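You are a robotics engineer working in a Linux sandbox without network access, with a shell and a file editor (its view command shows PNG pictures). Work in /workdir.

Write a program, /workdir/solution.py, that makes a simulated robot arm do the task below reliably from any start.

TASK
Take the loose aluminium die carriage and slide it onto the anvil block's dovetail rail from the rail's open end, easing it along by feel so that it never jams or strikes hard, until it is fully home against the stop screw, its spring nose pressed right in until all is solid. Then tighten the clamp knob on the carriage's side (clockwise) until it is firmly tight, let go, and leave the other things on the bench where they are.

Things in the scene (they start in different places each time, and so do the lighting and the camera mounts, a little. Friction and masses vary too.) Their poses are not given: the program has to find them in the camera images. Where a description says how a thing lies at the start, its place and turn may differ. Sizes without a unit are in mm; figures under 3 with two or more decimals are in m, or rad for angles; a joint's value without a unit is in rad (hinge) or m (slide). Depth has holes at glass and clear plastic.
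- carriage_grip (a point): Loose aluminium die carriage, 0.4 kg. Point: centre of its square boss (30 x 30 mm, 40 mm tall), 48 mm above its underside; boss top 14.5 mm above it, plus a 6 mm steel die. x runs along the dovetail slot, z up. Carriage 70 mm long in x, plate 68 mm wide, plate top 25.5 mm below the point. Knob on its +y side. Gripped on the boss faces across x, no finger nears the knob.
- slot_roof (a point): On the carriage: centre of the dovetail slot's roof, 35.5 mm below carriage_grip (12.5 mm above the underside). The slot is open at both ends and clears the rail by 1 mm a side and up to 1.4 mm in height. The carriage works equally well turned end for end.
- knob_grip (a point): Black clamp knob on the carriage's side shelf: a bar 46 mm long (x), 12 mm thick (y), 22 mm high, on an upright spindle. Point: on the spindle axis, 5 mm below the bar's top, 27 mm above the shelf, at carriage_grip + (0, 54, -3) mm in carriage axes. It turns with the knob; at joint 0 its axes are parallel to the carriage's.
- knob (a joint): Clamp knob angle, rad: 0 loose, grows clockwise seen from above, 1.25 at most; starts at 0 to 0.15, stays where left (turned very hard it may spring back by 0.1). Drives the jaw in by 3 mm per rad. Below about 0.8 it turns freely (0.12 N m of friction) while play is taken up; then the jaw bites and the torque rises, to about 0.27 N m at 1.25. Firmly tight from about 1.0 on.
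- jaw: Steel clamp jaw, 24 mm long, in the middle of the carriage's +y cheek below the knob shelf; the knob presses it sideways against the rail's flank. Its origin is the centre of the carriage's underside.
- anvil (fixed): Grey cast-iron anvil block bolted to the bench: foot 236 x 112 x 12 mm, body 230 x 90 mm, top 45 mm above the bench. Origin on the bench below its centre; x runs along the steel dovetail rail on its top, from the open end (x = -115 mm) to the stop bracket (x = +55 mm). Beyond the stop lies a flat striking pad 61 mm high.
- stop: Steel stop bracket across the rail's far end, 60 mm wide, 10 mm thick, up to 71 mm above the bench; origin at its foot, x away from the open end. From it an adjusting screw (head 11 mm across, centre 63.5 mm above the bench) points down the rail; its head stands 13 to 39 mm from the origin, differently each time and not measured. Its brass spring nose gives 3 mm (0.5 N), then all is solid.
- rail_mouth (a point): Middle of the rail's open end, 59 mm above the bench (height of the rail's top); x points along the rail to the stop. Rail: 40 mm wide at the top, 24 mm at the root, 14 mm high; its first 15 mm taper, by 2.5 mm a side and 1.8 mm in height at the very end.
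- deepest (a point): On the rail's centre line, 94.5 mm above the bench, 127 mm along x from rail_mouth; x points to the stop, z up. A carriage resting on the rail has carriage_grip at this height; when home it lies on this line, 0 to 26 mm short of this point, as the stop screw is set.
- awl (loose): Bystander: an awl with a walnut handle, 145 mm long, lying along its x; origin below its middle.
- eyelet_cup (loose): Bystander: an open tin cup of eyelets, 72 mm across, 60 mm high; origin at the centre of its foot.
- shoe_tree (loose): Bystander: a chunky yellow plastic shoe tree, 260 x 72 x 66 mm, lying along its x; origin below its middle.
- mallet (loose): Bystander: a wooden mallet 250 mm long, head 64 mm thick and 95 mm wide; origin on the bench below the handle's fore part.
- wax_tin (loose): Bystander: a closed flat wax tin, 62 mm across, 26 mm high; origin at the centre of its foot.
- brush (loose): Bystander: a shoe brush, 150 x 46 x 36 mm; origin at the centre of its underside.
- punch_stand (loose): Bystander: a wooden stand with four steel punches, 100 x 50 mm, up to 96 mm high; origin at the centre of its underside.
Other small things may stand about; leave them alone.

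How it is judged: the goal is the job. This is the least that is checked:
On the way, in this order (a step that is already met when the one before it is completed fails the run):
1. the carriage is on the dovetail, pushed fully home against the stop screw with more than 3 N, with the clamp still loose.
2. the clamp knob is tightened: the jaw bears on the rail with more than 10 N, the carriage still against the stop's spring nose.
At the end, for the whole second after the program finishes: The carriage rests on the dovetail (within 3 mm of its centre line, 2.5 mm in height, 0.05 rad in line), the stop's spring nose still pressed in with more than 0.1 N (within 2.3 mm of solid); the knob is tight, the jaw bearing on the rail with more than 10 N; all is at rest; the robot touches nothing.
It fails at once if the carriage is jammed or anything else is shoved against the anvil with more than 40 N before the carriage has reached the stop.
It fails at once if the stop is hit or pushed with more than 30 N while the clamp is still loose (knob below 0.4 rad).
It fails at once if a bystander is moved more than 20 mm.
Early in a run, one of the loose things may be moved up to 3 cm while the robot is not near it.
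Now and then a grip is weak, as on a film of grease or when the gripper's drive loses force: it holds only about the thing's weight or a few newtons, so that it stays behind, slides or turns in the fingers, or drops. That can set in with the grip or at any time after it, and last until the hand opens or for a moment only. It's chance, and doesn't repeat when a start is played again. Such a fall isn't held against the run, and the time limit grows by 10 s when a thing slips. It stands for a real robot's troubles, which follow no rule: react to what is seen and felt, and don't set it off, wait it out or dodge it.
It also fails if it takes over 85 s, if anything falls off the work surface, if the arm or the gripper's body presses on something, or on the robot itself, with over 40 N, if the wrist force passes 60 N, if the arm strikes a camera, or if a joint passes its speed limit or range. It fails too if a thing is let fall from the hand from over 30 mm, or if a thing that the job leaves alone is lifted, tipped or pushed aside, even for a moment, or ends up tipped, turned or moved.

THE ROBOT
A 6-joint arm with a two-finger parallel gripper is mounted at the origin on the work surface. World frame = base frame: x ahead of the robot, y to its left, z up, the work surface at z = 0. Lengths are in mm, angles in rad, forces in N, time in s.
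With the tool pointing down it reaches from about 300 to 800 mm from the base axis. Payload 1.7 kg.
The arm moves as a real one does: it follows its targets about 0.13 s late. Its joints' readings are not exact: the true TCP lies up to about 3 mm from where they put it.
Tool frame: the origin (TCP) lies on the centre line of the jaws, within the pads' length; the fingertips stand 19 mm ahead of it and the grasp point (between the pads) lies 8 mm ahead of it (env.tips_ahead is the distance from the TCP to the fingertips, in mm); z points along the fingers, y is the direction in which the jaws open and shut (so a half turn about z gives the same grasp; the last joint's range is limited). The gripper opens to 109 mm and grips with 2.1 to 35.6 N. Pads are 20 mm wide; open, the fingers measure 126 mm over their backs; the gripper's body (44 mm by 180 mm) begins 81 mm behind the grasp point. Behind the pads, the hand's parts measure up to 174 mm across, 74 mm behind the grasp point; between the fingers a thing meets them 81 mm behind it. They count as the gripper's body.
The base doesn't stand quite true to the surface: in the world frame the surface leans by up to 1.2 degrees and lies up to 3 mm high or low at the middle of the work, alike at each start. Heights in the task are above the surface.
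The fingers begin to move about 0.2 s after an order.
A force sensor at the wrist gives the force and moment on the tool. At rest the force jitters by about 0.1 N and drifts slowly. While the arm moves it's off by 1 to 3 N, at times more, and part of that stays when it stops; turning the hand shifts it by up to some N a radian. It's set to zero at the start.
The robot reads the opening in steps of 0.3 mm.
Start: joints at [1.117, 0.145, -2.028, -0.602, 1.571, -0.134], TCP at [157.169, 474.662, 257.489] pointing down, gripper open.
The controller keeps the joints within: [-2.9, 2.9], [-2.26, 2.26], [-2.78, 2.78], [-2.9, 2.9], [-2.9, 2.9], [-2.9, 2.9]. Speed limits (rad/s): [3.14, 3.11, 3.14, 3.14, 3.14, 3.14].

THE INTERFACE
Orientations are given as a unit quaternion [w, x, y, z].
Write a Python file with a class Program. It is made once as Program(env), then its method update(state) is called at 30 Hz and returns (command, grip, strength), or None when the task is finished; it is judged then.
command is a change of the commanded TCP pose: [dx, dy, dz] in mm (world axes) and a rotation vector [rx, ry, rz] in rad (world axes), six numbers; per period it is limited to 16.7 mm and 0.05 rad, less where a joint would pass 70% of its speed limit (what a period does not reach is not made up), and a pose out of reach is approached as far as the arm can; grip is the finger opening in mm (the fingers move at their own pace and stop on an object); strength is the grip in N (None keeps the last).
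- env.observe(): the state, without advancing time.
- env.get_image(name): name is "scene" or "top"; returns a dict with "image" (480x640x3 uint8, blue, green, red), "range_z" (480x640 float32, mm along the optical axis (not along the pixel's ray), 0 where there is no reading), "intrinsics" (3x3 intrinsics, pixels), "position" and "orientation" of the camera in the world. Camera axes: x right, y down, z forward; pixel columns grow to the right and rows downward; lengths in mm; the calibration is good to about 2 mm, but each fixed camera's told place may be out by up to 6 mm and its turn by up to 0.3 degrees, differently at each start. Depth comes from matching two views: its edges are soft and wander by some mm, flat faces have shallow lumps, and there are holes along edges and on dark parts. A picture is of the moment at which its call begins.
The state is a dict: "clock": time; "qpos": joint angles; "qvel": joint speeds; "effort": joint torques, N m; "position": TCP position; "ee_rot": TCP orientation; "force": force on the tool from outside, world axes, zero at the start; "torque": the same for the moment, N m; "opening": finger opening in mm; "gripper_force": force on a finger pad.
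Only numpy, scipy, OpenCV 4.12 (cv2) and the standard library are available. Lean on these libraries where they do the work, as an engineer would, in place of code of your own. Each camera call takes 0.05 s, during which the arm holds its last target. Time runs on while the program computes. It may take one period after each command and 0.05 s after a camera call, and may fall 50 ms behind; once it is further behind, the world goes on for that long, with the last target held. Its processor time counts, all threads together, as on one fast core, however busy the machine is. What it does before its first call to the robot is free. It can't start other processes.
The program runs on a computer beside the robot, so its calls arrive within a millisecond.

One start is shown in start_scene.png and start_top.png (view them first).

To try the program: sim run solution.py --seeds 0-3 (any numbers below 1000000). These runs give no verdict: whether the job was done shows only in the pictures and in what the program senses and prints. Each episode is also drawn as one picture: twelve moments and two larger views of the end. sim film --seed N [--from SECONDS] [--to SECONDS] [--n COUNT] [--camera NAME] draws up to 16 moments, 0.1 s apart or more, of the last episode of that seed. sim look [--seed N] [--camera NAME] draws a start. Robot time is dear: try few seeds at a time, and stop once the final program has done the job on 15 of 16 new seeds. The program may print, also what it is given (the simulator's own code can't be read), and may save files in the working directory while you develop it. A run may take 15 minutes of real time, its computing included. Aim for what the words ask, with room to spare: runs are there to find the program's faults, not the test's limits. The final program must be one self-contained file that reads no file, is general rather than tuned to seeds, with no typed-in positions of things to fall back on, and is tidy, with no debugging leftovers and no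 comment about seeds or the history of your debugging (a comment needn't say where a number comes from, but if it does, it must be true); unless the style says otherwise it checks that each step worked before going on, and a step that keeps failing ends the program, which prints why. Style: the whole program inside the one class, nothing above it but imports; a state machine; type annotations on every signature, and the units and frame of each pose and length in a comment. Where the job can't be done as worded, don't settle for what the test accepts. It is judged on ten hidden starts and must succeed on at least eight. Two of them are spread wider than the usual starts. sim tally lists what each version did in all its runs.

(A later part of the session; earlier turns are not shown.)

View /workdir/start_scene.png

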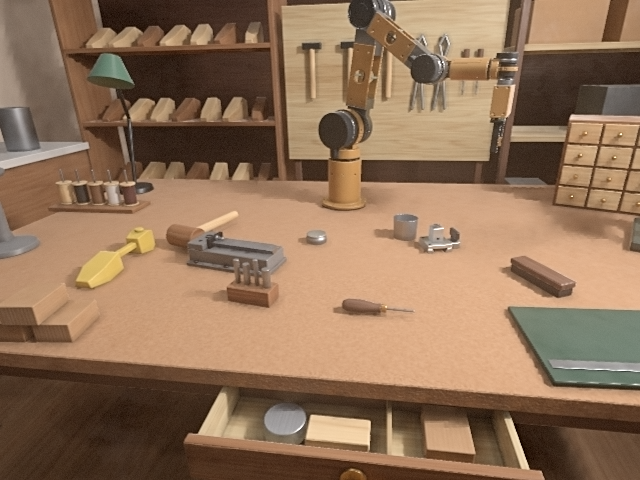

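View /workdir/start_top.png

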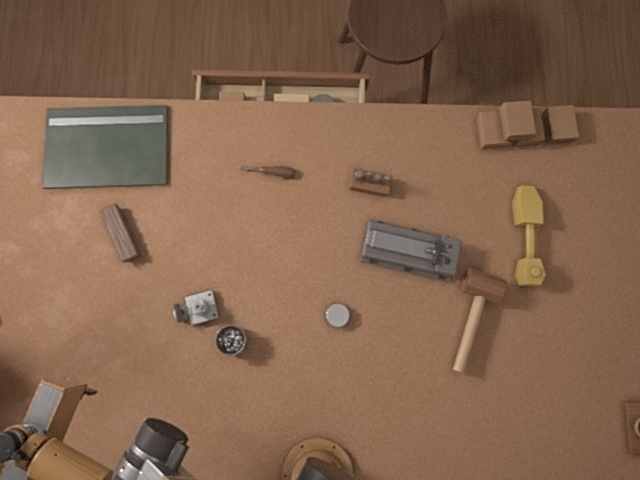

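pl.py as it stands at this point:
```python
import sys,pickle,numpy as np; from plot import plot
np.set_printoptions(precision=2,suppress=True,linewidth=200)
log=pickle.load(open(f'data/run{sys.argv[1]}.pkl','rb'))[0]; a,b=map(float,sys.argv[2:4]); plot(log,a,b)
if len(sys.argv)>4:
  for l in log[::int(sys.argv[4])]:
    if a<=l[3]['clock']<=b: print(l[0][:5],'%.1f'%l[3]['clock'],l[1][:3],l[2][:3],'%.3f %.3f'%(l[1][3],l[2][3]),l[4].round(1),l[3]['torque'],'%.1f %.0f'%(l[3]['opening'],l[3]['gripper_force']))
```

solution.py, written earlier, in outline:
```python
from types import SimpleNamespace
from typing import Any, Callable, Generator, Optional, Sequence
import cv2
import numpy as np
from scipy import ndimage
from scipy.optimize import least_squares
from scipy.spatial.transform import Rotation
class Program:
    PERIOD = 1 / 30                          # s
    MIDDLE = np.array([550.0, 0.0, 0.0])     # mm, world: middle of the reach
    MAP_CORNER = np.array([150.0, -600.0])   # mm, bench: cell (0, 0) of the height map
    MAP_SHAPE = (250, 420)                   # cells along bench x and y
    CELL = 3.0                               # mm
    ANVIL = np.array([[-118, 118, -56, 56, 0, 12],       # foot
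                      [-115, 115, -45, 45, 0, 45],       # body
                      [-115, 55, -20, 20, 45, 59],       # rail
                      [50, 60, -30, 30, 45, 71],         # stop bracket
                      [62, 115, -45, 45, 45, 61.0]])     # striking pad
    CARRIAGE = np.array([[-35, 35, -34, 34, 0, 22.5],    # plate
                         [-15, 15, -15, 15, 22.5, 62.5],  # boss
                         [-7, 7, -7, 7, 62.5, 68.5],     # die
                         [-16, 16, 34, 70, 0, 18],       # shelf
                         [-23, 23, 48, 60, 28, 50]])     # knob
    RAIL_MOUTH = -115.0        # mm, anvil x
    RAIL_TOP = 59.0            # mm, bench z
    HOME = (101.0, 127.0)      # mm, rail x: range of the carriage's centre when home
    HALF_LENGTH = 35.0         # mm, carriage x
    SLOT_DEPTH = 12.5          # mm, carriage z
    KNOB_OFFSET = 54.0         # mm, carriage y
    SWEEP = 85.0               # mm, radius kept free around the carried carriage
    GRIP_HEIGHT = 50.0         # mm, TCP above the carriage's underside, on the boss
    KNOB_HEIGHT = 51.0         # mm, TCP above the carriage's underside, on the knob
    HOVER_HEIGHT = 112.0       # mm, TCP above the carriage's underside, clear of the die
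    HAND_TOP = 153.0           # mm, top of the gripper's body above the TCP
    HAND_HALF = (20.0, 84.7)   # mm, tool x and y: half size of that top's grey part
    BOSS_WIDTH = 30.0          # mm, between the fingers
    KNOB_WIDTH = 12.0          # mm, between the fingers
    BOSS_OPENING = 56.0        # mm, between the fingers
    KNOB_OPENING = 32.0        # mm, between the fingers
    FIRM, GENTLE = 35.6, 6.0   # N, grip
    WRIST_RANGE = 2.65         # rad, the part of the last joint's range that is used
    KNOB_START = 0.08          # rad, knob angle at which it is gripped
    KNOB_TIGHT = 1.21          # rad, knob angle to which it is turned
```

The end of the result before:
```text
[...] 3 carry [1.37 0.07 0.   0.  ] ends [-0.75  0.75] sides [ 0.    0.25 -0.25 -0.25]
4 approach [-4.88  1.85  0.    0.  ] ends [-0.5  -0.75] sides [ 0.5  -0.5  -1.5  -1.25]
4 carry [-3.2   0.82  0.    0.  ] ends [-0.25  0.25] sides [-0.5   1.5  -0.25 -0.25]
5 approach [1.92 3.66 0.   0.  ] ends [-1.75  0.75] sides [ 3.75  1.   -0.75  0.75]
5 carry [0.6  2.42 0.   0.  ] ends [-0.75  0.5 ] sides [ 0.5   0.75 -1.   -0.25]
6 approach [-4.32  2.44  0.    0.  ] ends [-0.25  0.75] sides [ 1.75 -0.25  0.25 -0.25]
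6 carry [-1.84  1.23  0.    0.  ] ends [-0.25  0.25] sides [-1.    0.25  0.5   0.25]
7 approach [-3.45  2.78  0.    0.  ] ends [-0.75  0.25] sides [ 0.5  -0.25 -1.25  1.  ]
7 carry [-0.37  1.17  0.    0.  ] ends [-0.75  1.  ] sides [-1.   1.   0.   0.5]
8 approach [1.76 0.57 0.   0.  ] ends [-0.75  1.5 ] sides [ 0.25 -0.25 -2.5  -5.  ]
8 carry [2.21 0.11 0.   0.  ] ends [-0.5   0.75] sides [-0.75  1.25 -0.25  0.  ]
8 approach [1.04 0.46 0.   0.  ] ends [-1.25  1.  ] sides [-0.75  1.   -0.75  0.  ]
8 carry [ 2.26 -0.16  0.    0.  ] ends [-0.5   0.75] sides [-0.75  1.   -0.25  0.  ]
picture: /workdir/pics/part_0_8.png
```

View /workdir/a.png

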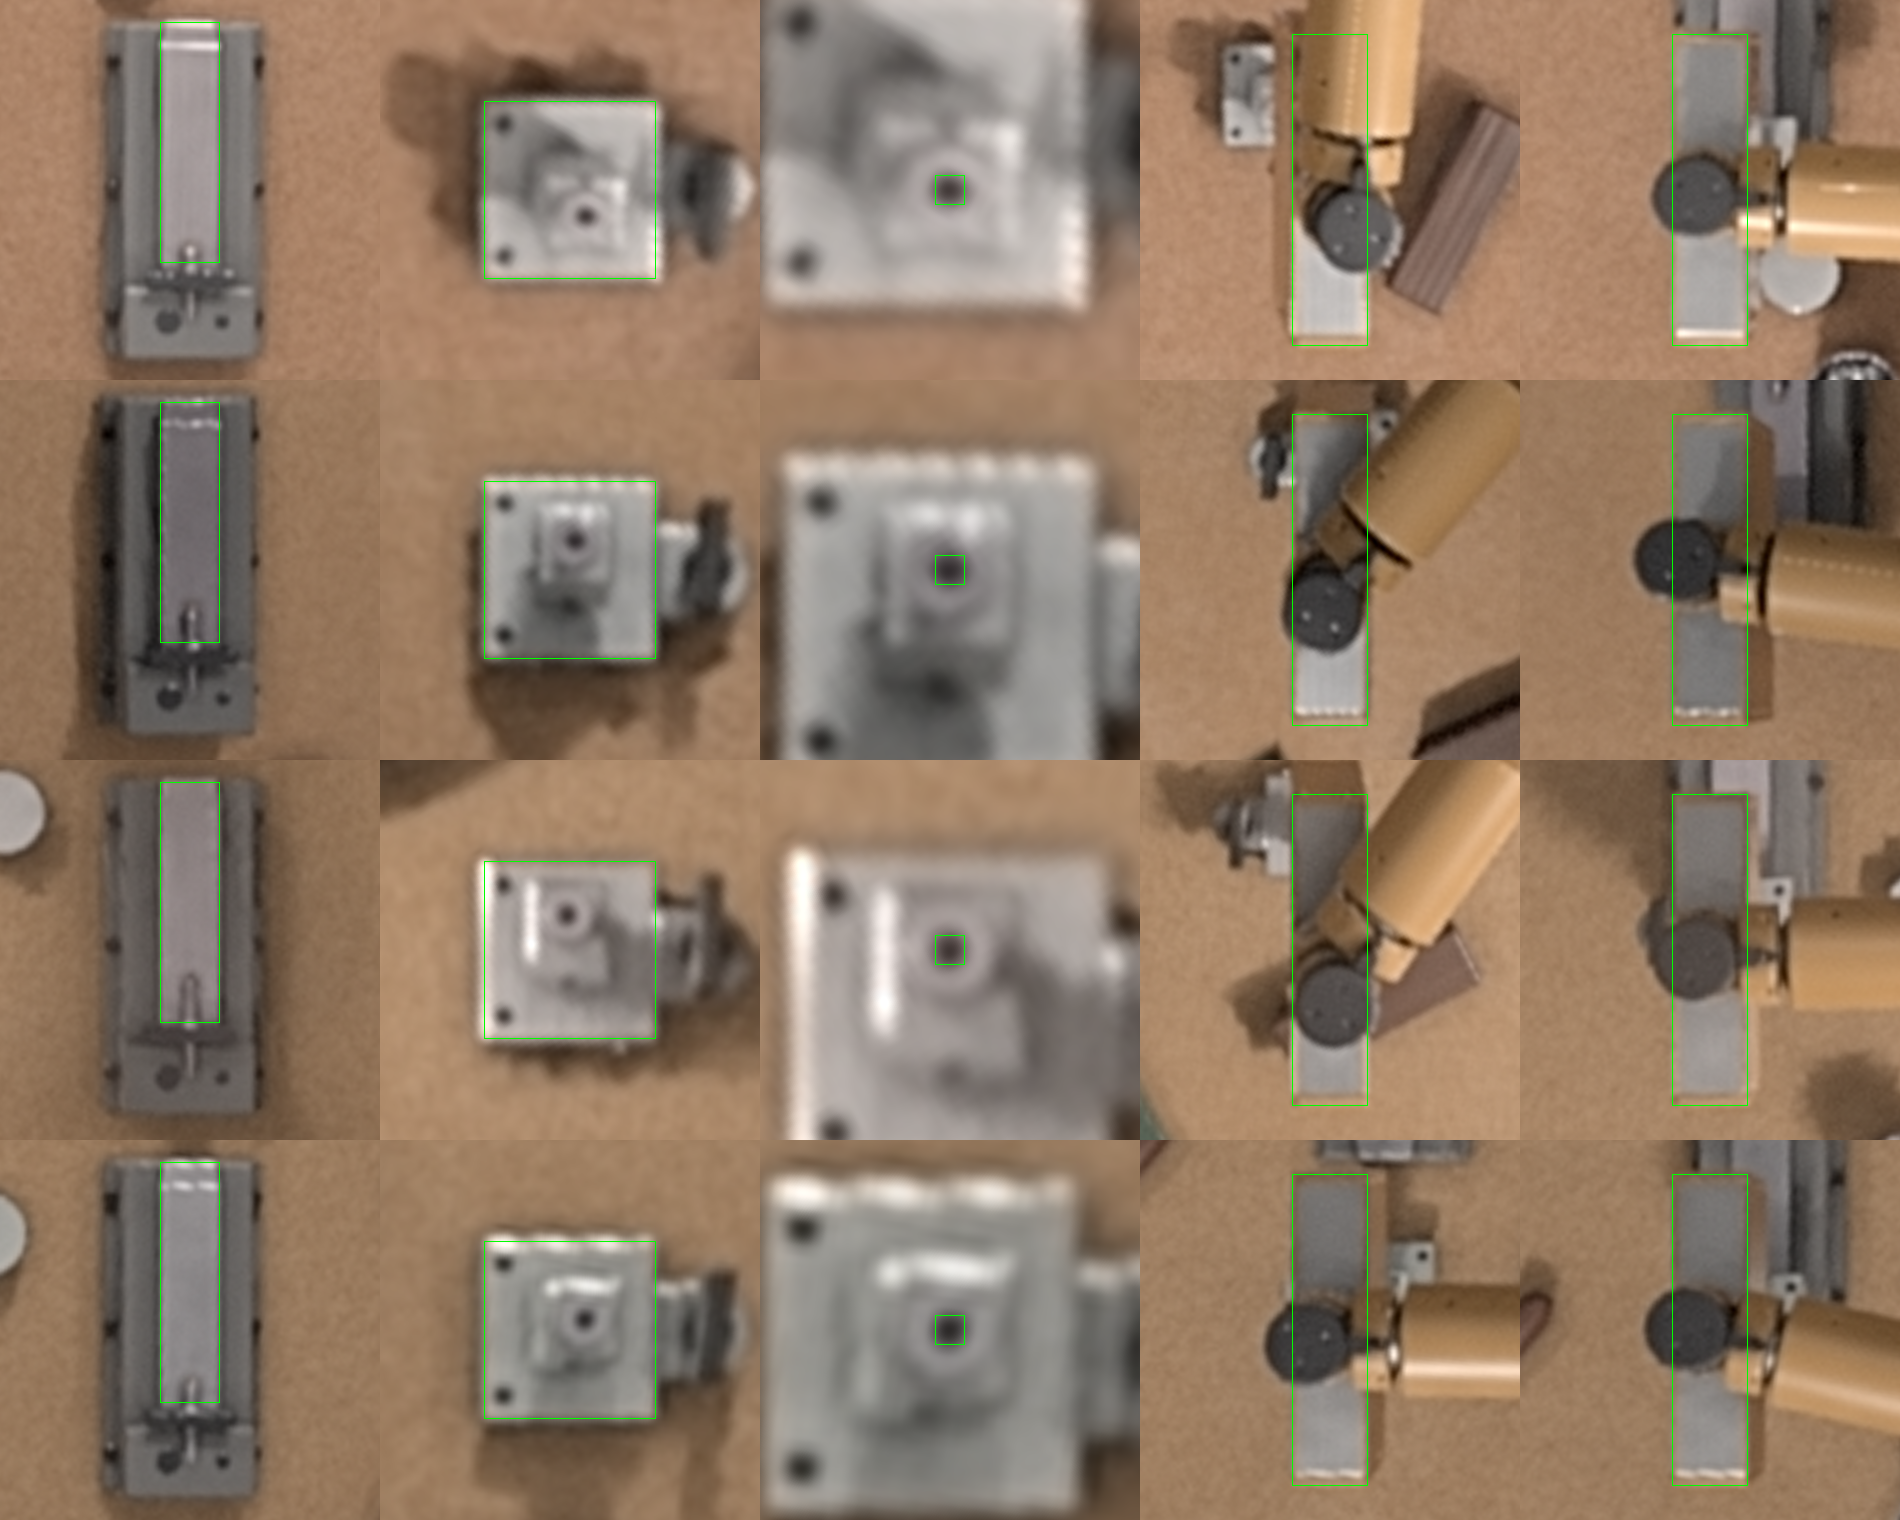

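```bash
cd /workdir; cat > t5.py <<'E'
import sys,pickle,numpy as np,cv2; from solution import *; from types import SimpleNamespace as N
np.set_printoptions(precision=2,suppress=True); rows=[]
for n in sys.argv[1:]:
    log,shots,I=pickle.load(open(f'data/run{n}.pkl','rb')); p=Program(None); p.tilt=I['tilt']; r=[]
    for i in range(1,len(log)):
        if log[i][0]!=log[i-1][0] and log[i][0] in('pick','touch_rail','slide','tighten'):
            print(n,log[i][0],(p.tilt.inv()*Rotation.from_quat(log[i][3]['ee_rot'],scalar_first=True)).apply([0,0,-153])[:2],end=' ')
    print()
    for st,c,pose,im,h,eye,pr in shots:
        if st=='approach' and c=='scene':
            s=N(image=im.astype(np.float32),eye=eye,projection=pr)
            def px(P):
                w=p.tilt.apply(p.turned(np.array(P,float),pose[3])+pose[:3]-p.MIDDLE)+p.MIDDLE; q=(w-eye)@pr.T; return q[:,:2]/q[:,2:]
            o=px([[0,0,70]])[0]-[45,45]; v=cv2.warpAffine(im,np.c_[np.eye(2)*7,-o*7],(630,630),flags=cv2.INTER_CUBIC)
            for q in px([[a*22,b*90,z] for a in(-1,1) for b in(-1,1) for z in(73,153)]+[[a*10,b*28,-19] for a in(-1,1) for b in(-1,1)]): cv2.circle(v,tuple(((q-o)*7).astype(int)),3,(0,255,0),-1)
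    rows.append(v)
cv2.imwrite('a.png',np.vstack([np.hstack(rows[:3]),np.hstack(rows[3:6])]))
E
python3 t5.py 3 4 5 6 7 8
```

View /workdir/a.png

```text
3 pick [0.17 0.39] 3 touch_rail [-0.35  0.05] 3 slide [-0.35 -0.02] 3 tighten [-0.12 -0.28] 
4 pick [ 0.02 -0.19] 4 touch_rail [-0.28  0.21] 4 slide [-0.09 -0.04] 4 tighten [-0.17 -0.25] 
5 pick [0.04 0.25] 5 touch_rail [ 0.18 -0.03] 5 slide [-0.52 -0.  ] 5 tighten [-0.14 -0.26] 
6 pick [-0.03  0.27] 6 touch_rail [-0.34  0.1 ] 6 slide [-0.18 -0.02] 6 tighten [-0.13 -0.28] 
7 pick [ 0.01 -0.15] 7 touch_rail [-0.46  0.09] 7 slide [-0.17  0.07] 7 tighten [-0.15 -0.27] 
8 pick [ 0.22 -0.24] 8 touch_rail [0.01 0.01] 8 pick [0.05 0.05] 8 touch_rail [-0.07  0.03] 8 slide [-0.43 -0.01] 8 tighten [-0.06 -0.29]
```

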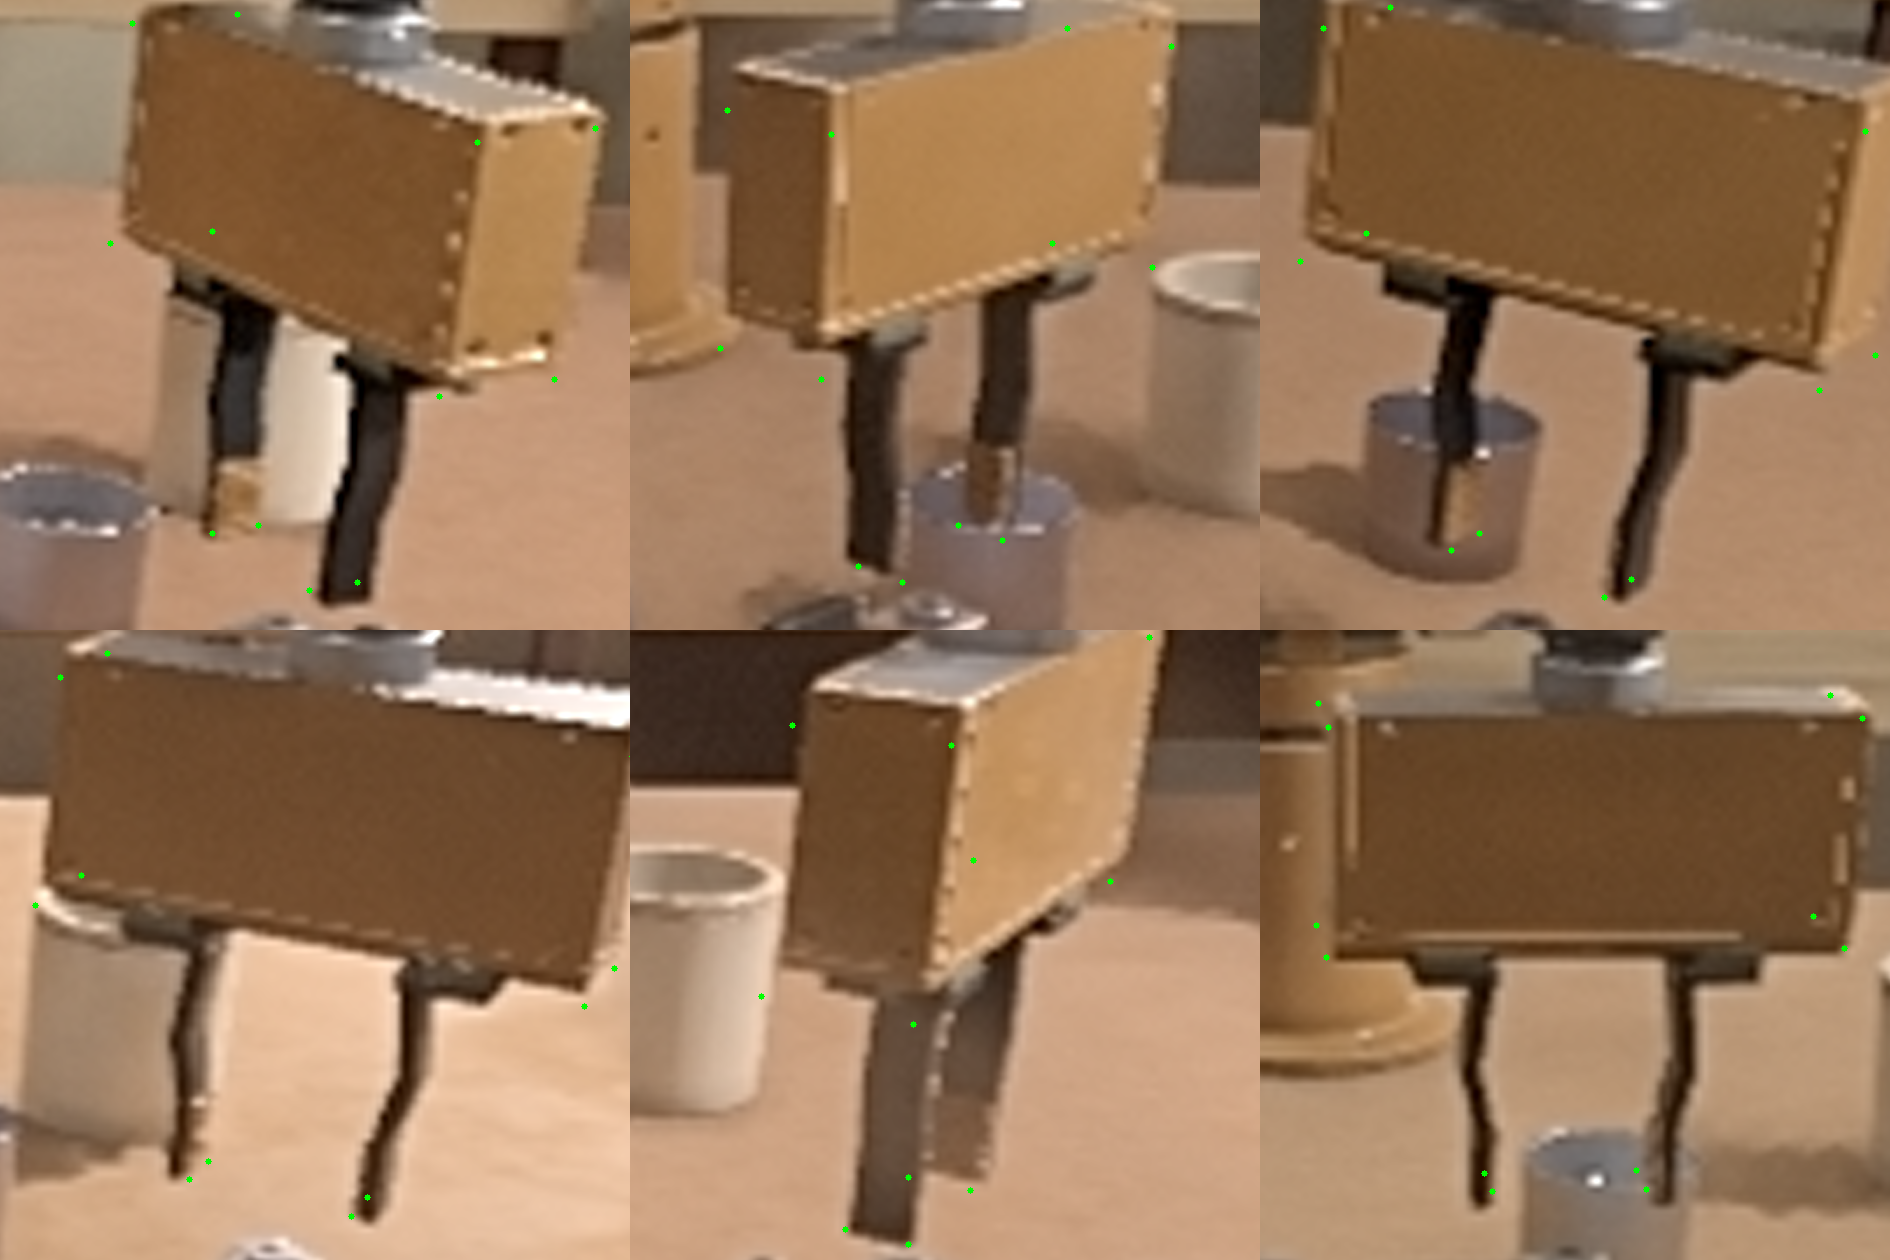

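```bash
cd /workdir; cat > t6.py <<'E'
import sys,pickle,numpy as np,cv2; from solution import Program; from types import SimpleNamespace as N
np.set_printoptions(precision=1,suppress=True); H=[]
for n in range(9):
    log,shots,I=pickle.load(open(f'data/run{n}.pkl','rb')); p=Program(None); p.tilt=I['tilt']
    for st,c,pose,im,h,eye,pr in shots:
        s=N(image=im.astype(np.float32),height=h.astype(np.float32),eye=eye,projection=pr)
        if c=='top' and st in('approach','carry'):
            p.pose=pose; p.shoot=lambda *a:s; e=p.camera_error(); k=pose+[0,0,153,np.pi/2]+e/1.1; end=np.sign(np.cos(k[3]-np.arctan2(k[1],k[0])))
            H.append(np.nanmedian(p.patch(s,s.height,k,end*np.arange(62,72),np.arange(-7,8)))-pose[2])
print(np.array(H),np.mean(H))
E
python3 t6.py; python3 pl.py 5 17 29 6; python3 pl.py 6 30.5 36 5
```

```text
[160.7 157.6 162.2 160.9 160.3 158.8 158.9 158.6 157.8 157.6 159.5 158.8
 160.6 159.9 158.3 159.8 160.  159.5 159.1 158.5] 159.3739789756549
enter 17.1 [-30.76  -0.2   96.99] [-32.79  -0.29  97.11] -0.131 -0.131 [0.2 0.  0.2] [-0.  0.  0.] 29.8 35
enter 17.3 [-28.56  -0.2   96.99] [-30.58  -0.32  97.02] -0.131 -0.131 [-0.1  0.2  0.2] [ 0.01  0.01 -0.  ] 29.8 35
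enter 17.5 [-26.36  -0.2   96.99] [-28.37  -0.36  96.92] -0.131 -0.131 [-0.   0.1 -0.1] [ 0.02  0.   -0.  ] 29.8 35
enter 17.7 [-24.16  -0.2   96.99] [-26.17  -0.34  97.05] -0.131 -0.131 [-0.1  0.2 -0.2] [ 0.02  0.   -0.  ] 29.8 35
enter 17.9 [-22.14  -0.14  96.95] [-24.23  -0.04  97.69] -0.131 -0.131 [-0.7  2.4 -1.7] [0.47 0.26 0.08] 29.8 35
enter 18.1 [-20.82   0.1   96.8 ] [-22.47   0.26  97.92] -0.131 -0.131 [-1.3  3.7 -2.6] [0.76 0.42 0.15] 29.8 35
enter 18.3 [-20.02   0.53  96.53] [-21.3    0.33  97.93] -0.131 -0.131 [-1.5  5.4 -3.8] [1.16 0.48 0.22] 29.8 35
enter 18.5 [-19.25   1.11  96.16] [-20.55   0.36  97.92] -0.131 -0.130 [-1.6  6.4 -4.4] [1.32 0.53 0.24] 29.8 35
enter 18.7 [-18.48   1.73  95.77] [-19.86   0.4   97.94] -0.131 -0.130 [-1.7  6.6 -4.4] [1.39 0.56 0.25] 29.8 35
enter 18.9 [-17.71   2.36  95.36] [-19.12   0.54  98.02] -0.131 -0.130 [-1.5  5.7 -4.6] [1.18 0.5  0.21] 29.8 35
enter 19.1 [-16.13   2.5   95.26] [-17.88   1.49  97.73] -0.131 -0.131 [-0.1  0.   0.1] [0.01 0.01 0.  ] 29.8 35
enter 19.3 [-14.64   2.17  95.65] [-16.43   2.3   96.93] -0.131 -0.132 [-4.4 -8.3  9.9] [-1.57  0.68 -0.29] 29.8 35
enter 19.5 [-13.87   1.37  96.45] [-15.65   2.32  96.93] -0.131 -0.131 [-5.1 -9.5 11.1] [-1.86  0.8  -0.35] 29.8 35
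enter 19.7 [-13.1    0.57  97.25] [-14.9    2.33  96.93] -0.131 -0.131 [ -5.8 -10.5  12.2] [-2.04  0.9  -0.38] 29.8 35
slide 19.9 [-11.64   0.07  97.7 ] [-13.54   2.11  97.12] -0.131 -0.131 [-0.5 -1.   0.4] [-0.25  0.14 -0.05] 29.8 35
slide 20.1 [-7.15  0.07 97.7 ] [-10.91   1.35  98.11] -0.131 -0.131 [-0.1  0.  -0. ] [-0.03  0.04 -0.01] 29.8 35
slide 20.3 [-4.23  0.52 97.16] [-6.95  1.06 98.41] -0.131 -0.130 [-2.9  7.  -7.9] [1.44 0.87 0.16] 29.8 35
slide 20.5 [-2.27  1.24 96.36] [-4.73  1.08 98.4 ] -0.131 -0.130 [-3.4  7.5 -8.8] [1.57 0.99 0.14] 29.8 35
slide 20.7 [-0.31  2.   95.56] [-3.01  1.1  98.39] -0.131 -0.130 [-3.5  8.  -9.7] [1.66 1.07 0.13] 29.8 35
slide 20.9 [ 2.38  2.53 95.15] [-0.58  1.16 98.  ] -0.131 -0.131 [-0.4  2.  -0.8] [0.38 0.11 0.03] 29.8 35
slide 21.1 [ 7.56  2.53 95.2 ] [ 3.3   2.09 96.99] -0.131 -0.131 [-0.5 -0.6  3.3] [-0.15  0.12 -0.04] 29.8 35
slide 21.3 [ 9.52  1.75 96.  ] [ 6.86  2.27 96.95] -0.131 -0.131 [-5.6 -8.3 11.3] [-1.6   1.   -0.29] 29.8 35
slide 21.5 [11.48  0.97 96.8 ] [ 9.09  2.23 96.94] -0.131 -0.131 [-5.  -7.6 10.1] [-1.4   0.93 -0.26] 29.8 35
slide 21.7 [13.52  0.34 97.54] [11.33  2.19 97.  ] -0.131 -0.131 [-3.  -4.7  5. ] [-0.85  0.58 -0.16] 29.8 35
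slide 21.9 [17.87  0.27 97.57] [14.47  1.74 97.58] -0.131 -0.131 [-0.2 -0.3 -0.3] [-0.09  0.05 -0.02] 29.8 35
slide 22.1 [21.68  0.59 97.23] [18.58  1.19 98.18] -0.131 -0.131 [-2.8  7.  -7.1] [ 1.49  0.6  -0.02] 29.8 35
slide 22.3 [23.64  1.39 96.44] [21.19  1.14 98.19] -0.131 -0.131 [-3.5  9.5 -8.8] [ 2.01  0.75 -0.04] 29.8 35
slide 22.5 [25.6   2.19 95.64] [22.78  1.1  98.19] -0.131 -0.130 [ -3.6  11.1 -10.2] [ 2.33  0.82 -0.05] 29.8 35
slide 22.7 [28.09  2.78 95.12] [25.08  1.38 97.93] -0.131 -0.131 [-0.9  2.8 -1.9] [ 0.59  0.16 -0.03] 29.8 35
slide 22.9 [32.73  2.72 95.2 ] [28.78  2.22 96.99] -0.131 -0.132 [-2.5 -4.8  5.3] [-0.88  0.45 -0.15] 29.8 35
slide 23.1 [34.69  1.98 95.99] [32.11  2.27 96.95] -0.136 -0.133 [-3.4 -5.5  7.2] [-0.96  0.65 -0.17] 29.8 35
slide 23.3 [38.45  1.9  96.36] [35.11  2.17 96.95] -0.136 -0.136 [-0.9 -0.1  3.8] [0.06 0.14 0.01] 29.8 35
slide 23.5 [43.18  1.9  96.71] [39.27  2.07 96.95] -0.136 -0.136 [-1.  -0.1  3.9] [0.1  0.12 0.01] 29.8 35
slide 23.7 [47.97  1.9  97.04] [43.96  1.89 96.96] -0.136 -0.136 [-0.6 -0.3  3.8] [0.09 0.12 0.02] 29.8 35
slide 23.9 [52.9   1.9  97.35] [48.74  1.7  96.98] -0.136 -0.136 [-0.7 -0.1  3.4] [0.08 0.1  0.01] 29.8 35
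slide 24.1 [58.24  1.9  97.57] [53.71  1.49 97.03] -0.136 -0.136 [-0.1  0.4  1.7] [ 0.14  0.06 -0.  ] 29.8 35
slide 24.3 [63.21  2.11 97.45] [59.03  1.56 97.34] -0.137 -0.136 [-0.9  3.1 -2.4] [ 0.72  0.09 -0.1 ] 29.8 35
slide 24.5 [67.79  2.33 97.21] [63.88  1.83 97.82] -0.138 -0.137 [-1.4  3.1 -4.7] [ 0.68  0.27 -0.19] 29.8 35
slide 24.7 [70.17  2.62 96.51] [67.56  1.88 98.04] -0.143 -0.139 [-2.9  3.  -8.9] [ 0.64  0.59 -0.36] 29.8 35
slide 24.9 [72.4   2.64 95.85] [69.99  2.12 98.03] -0.148 -0.143 [-1.1 -3.5 -3.1] [-0.71  0.31 -0.15] 29.8 35
slide 25.1 [77.17  2.46 95.77] [73.17  2.58 97.3 ] -0.148 -0.148 [-0.2 -1.4 -0.7] [-0.32  0.1  -0.01] 29.8 35
slide 25.3 [82.77  2.42 95.77] [78.22  2.71 97.03] -0.148 -0.149 [-1.  -1.6  1.4] [-0.32  0.15 -0.01] 29.8 35
slide 25.5 [88.14  2.3  95.89] [83.72  2.7  96.98] -0.148 -0.149 [-1.1 -1.9  1.8] [-0.33  0.19 -0.02] 29.8 35
slide 25.7 [92.14  2.25 95.92] [89.25  2.69 97.01] -0.148 -0.149 [-0.7 -1.3  0.5] [-0.26  0.11 -0.03] 29.8 35
slide 25.9 [93.54  2.19 95.92] [92.36  2.67 97.02] -0.148 -0.149 [-0.4 -1.4 -0.4] [-0.27  0.09 -0.02] 29.8 35
slide 26.1 [94.94  2.13 95.92] [93.6   2.66 97.07] -0.148 -0.148 [-0.5 -1.4 -1. ] [-0.31  0.1  -0.02] 29.8 35
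slide 26.3 [96.34  2.07 95.89] [95.04  2.62 97.1 ] -0.148 -0.148 [-0.3 -0.9 -0.9] [-0.23  0.08 -0.02] 29.8 35
slide 26.5 [97.74  2.07 95.89] [96.47  2.56 97.16] -0.148 -0.148 [-0.3 -0.5 -0.6] [-0.15  0.06 -0.02] 29.8 35
slide 26.7 [99.14  2.07 95.89] [97.87  2.52 97.13] -0.148 -0.148 [-0.1 -0.1 -0. ] [-0.04  0.02 -0.01] 29.8 35
slide 26.9 [100.54   2.07  95.89] [99.26  2.51 97.  ] -0.148 -0.148 [-0.3  0.1  0.8] [0.02 0.02 0.  ] 29.8 35
slide 27.1 [101.94   2.07  95.91] [100.55   2.45  96.98] -0.148 -0.148 [-0.2  0.4  1.3] [ 0.04  0.03 -0.01] 29.8 35
slide 27.3 [103.34   2.07  95.98] [101.91   2.39  96.97] -0.148 -0.148 [-0.6  0.1  1.6] [0.05 0.06 0.01] 29.8 35
slide 27.5 [104.74   2.07  96.09] [103.21   2.34  96.97] -0.148 -0.148 [-0.8  0.2  1.9] [0.06 0.11 0.01] 29.8 35
slide 27.7 [105.91   2.05  96.32] [104.11   2.34  96.99] -0.148 -0.148 [-4.3 -1.6  4.8] [-0.26  0.8  -0.06] 29.8 35
slide 27.9 [106.41   1.85  96.98] [104.16   2.38  96.97] -0.149 -0.147 [-7.6 -2.8  7.9] [-0.5   1.36 -0.1 ] 29.8 35
slide 28.1 [106.73   1.68  97.52] [104.19   2.38  96.95] -0.150 -0.147 [-9.4 -3.4 11.2] [-0.6   1.67 -0.1 ] 29.8 35
slide 28.3 [106.73   1.68  97.52] [104.2    2.39  96.94] -0.150 -0.148 [-10.   -3.6  12.2] [-0.64  1.75 -0.1 ] 29.8 35
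slide 28.5 [106.73   1.68  97.52] [104.19   2.39  96.94] -0.150 -0.147 [-10.   -3.7  12.3] [-0.64  1.75 -0.11] 29.8 35
take_ 28.7 [106.73   1.68  97.52] [104.2    2.39  96.95] -0.150 -0.147 [-10.   -3.7  12.4] [-0.65  1.76 -0.11] 29.8 35
take_ 28.9 [106.73   1.68  97.52] [104.61   2.19  96.78] -0.150 -0.147 [ 0.6 -0.6  3.6] [ 0.04 -0.04 -0.  ] 31.9 0
tight 30.6 [97.35 55.85 96.09] [96.72 56.28 98.01] 1.421 1.422 [ 0.1 -0.   0. ] [-0.  0.  0.] 31.9 0
tight 30.7 [97.35 55.85 96.09] [96.69 56.05 97.17] 1.421 1.422 [-0.3  0.  -0.4] [ 0.   -0.    0.01] 31.9 0
tight 30.9 [97.35 55.67 96.16] [96.56 55.42 96.47] 1.421 1.422 [ -1.1 -10.4   4.3] [-1.91  0.21  0.  ] 18.9 6
tight 31.1 [97.35 55.28 96.58] [96.54 55.24 96.38] 1.421 1.422 [-0.7 -5.1  5.4] [-1.04  0.12 -0.01] 18.7 6
tight 31.2 [97.35 55.01 97.01] [96.52 55.13 96.33] 1.421 1.422 [-0.3 -2.6  5.2] [-0.52  0.05 -0.  ] 18.7 6
tight 31.4 [97.35 54.96 97.33] [96.5  55.01 96.24] 1.421 1.422 [-0.1 -0.5  3.8] [-0.13  0.01 -0.01] 18.7 6
tight 31.6 [97.35 54.96 97.44] [96.48 54.84 96.63] 1.421 1.422 [ 0.2 -0.6  0.1] [-0.07 -0.03 -0.01] 18.7 6
tight 31.7 [97.36 54.55 97.9 ] [96.49 54.86 97.91] 1.421 1.423 [ 0.4 -2.2  2.6] [-0.54  0.05  0.06] 11.8 82
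tight 31.9 [97.36 54.52 97.9 ] [96.48 54.79 98.26] 1.421 1.423 [ 0.6 -0.9 -1.6] [-0.19 -0.09  0.08] 11.8 65
tight 32.1 [97.49 54.52 97.76] [96.45 54.71 98.4 ] 1.421 1.423 [-0.  -0.7 -3.1] [-0.13  0.01  0.04] 11.8 65
tight 32.2 [98.16 54.52 97.76] [96.43 54.64 98.42] 1.421 1.423 [-0.1  0.2 -3. ] [ 0.1   0.04 -0.  ] 11.8 65
tight 32.4 [98.82 54.52 97.76] [96.84 54.49 98.4 ] 1.421 1.423 [-0.9  0.  -3. ] [ 0.07  0.18 -0.06] 11.8 65
tight 32.6 [99.49 54.52 97.76] [97.58 54.45 98.4 ] 1.421 1.422 [-3.7  0.6 -3. ] [ 0.17  0.71 -0.12] 11.8 65
tight 32.7 [99.48 54.43 97.63] [98.21 54.21 98.21] 1.346 1.409 [-3.6 -4.7  0.4] [-0.93  0.69  0.13] 11.8 65
tight 32.9 [99.44 54.06 97.63] [98.33 54.2  98.2 ] 1.271 1.344 [-5.2 -4.7  0.7] [-0.97  0.94  0.12] 11.8 65
tight 33.1 [99.43 53.78 97.64] [98.34 54.19 98.22] 1.196 1.270 [-4.1 -2.3  1. ] [-0.49  0.79  0.12] 11.8 65
tight 33.2 [99.43 53.8  97.44] [98.34 54.14 98.31] 1.121 1.195 [-3.1  1.3 -3.3] [0.32 0.63 0.13] 11.8 65
tight 33.4 [99.45 53.93 97.19] [98.35 54.16 98.32] 1.046 1.120 [-2.8  2.6 -3.9] [0.54 0.57 0.14] 11.8 65
tight 33.6 [99.49 54.16 96.93] [98.35 54.18 98.34] 0.971 1.045 [-2.9  3.2 -3.2] [0.59 0.57 0.16] 11.8 63
tight 33.7 [99.54 54.45 96.69] [98.35 54.22 98.37] 0.896 0.970 [-2.8  4.7 -3.5] [0.9  0.57 0.17] 11.8 63
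tight 33.9 [99.57 54.96 96.41] [98.33 54.27 98.41] 0.821 0.895 [-3.   7.5 -3.9] [1.35 0.64 0.2 ] 11.8 63
tight 34.1 [99.57 55.63 96.07] [98.29 54.32 98.45] 0.746 0.820 [-3.7  9.7 -4.8] [1.89 0.77 0.21] 11.8 63
tight 34.2 [99.55 56.27 95.62] [98.23 54.52 98.4 ] 0.671 0.745 [-5.6  7.2 -5.4] [1.33 1.25 0.21] 11.8 63
tight 34.4 [99.3  56.4  95.75] [98.11 54.84 98.23] 0.596 0.670 [-8.5 -0.4  4.5] [-0.32  1.73  0.21] 11.8 64
tight 34.6 [98.92 56.4  96.  ] [98.05 54.95 98.28] 0.521 0.594 [-9.2  0.8  2.5] [-0.02  1.82  0.22] 11.8 62
tight 34.7 [98.51 56.51 96.04] [97.98 55.02 98.3 ] 0.446 0.518 [-9.5  2.6 -0. ] [0.4  1.93 0.24] 11.8 62
tight 34.9 [98.07 56.77 95.94] [97.9  55.12 98.33] 0.371 0.443 [-10.    4.   -2.9] [0.64 2.   0.25] 11.8 62
tight 35.1 [97.57 56.97 95.82] [97.77 55.28 98.29] 0.296 0.367 [-10.2   1.    1.6] [0.04 2.09 0.27] 11.8 62
tight 35.2 [97.48 56.97 95.83] [97.52 55.42 98.29] 0.281 0.300 [-8.   0.9  0.9] [-0.03  1.68  0.28] 11.8 62
let_g 35.4 [97.48 56.97 95.83] [97.52 55.44 98.29] 0.281 0.283 [-7.9  0.7  0.8] [-0.04  1.65  0.28] 11.8 62
let_g 35.6 [97.48 56.97 95.83] [99.08 55.98 98.88] 0.281 0.281 [4.4 2.2 4. ] [ 0.23 -0.67  0.03] 17.2 2
let_g 35.7 [97.48 56.97 97.29] [98.99 55.72 97.72] 0.281 0.279 [ 0.7  0.9 -0. ] [ 0.02 -0.02  0.03] 31.3 0
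let_g 35.9 [ 97.48  56.97 111.14] [98.44 56.47 98.1 ] 0.281 0.280 [ 0.5  0.9 -0.3] [ 0.04 -0.01  0.03] 31.9 0
```

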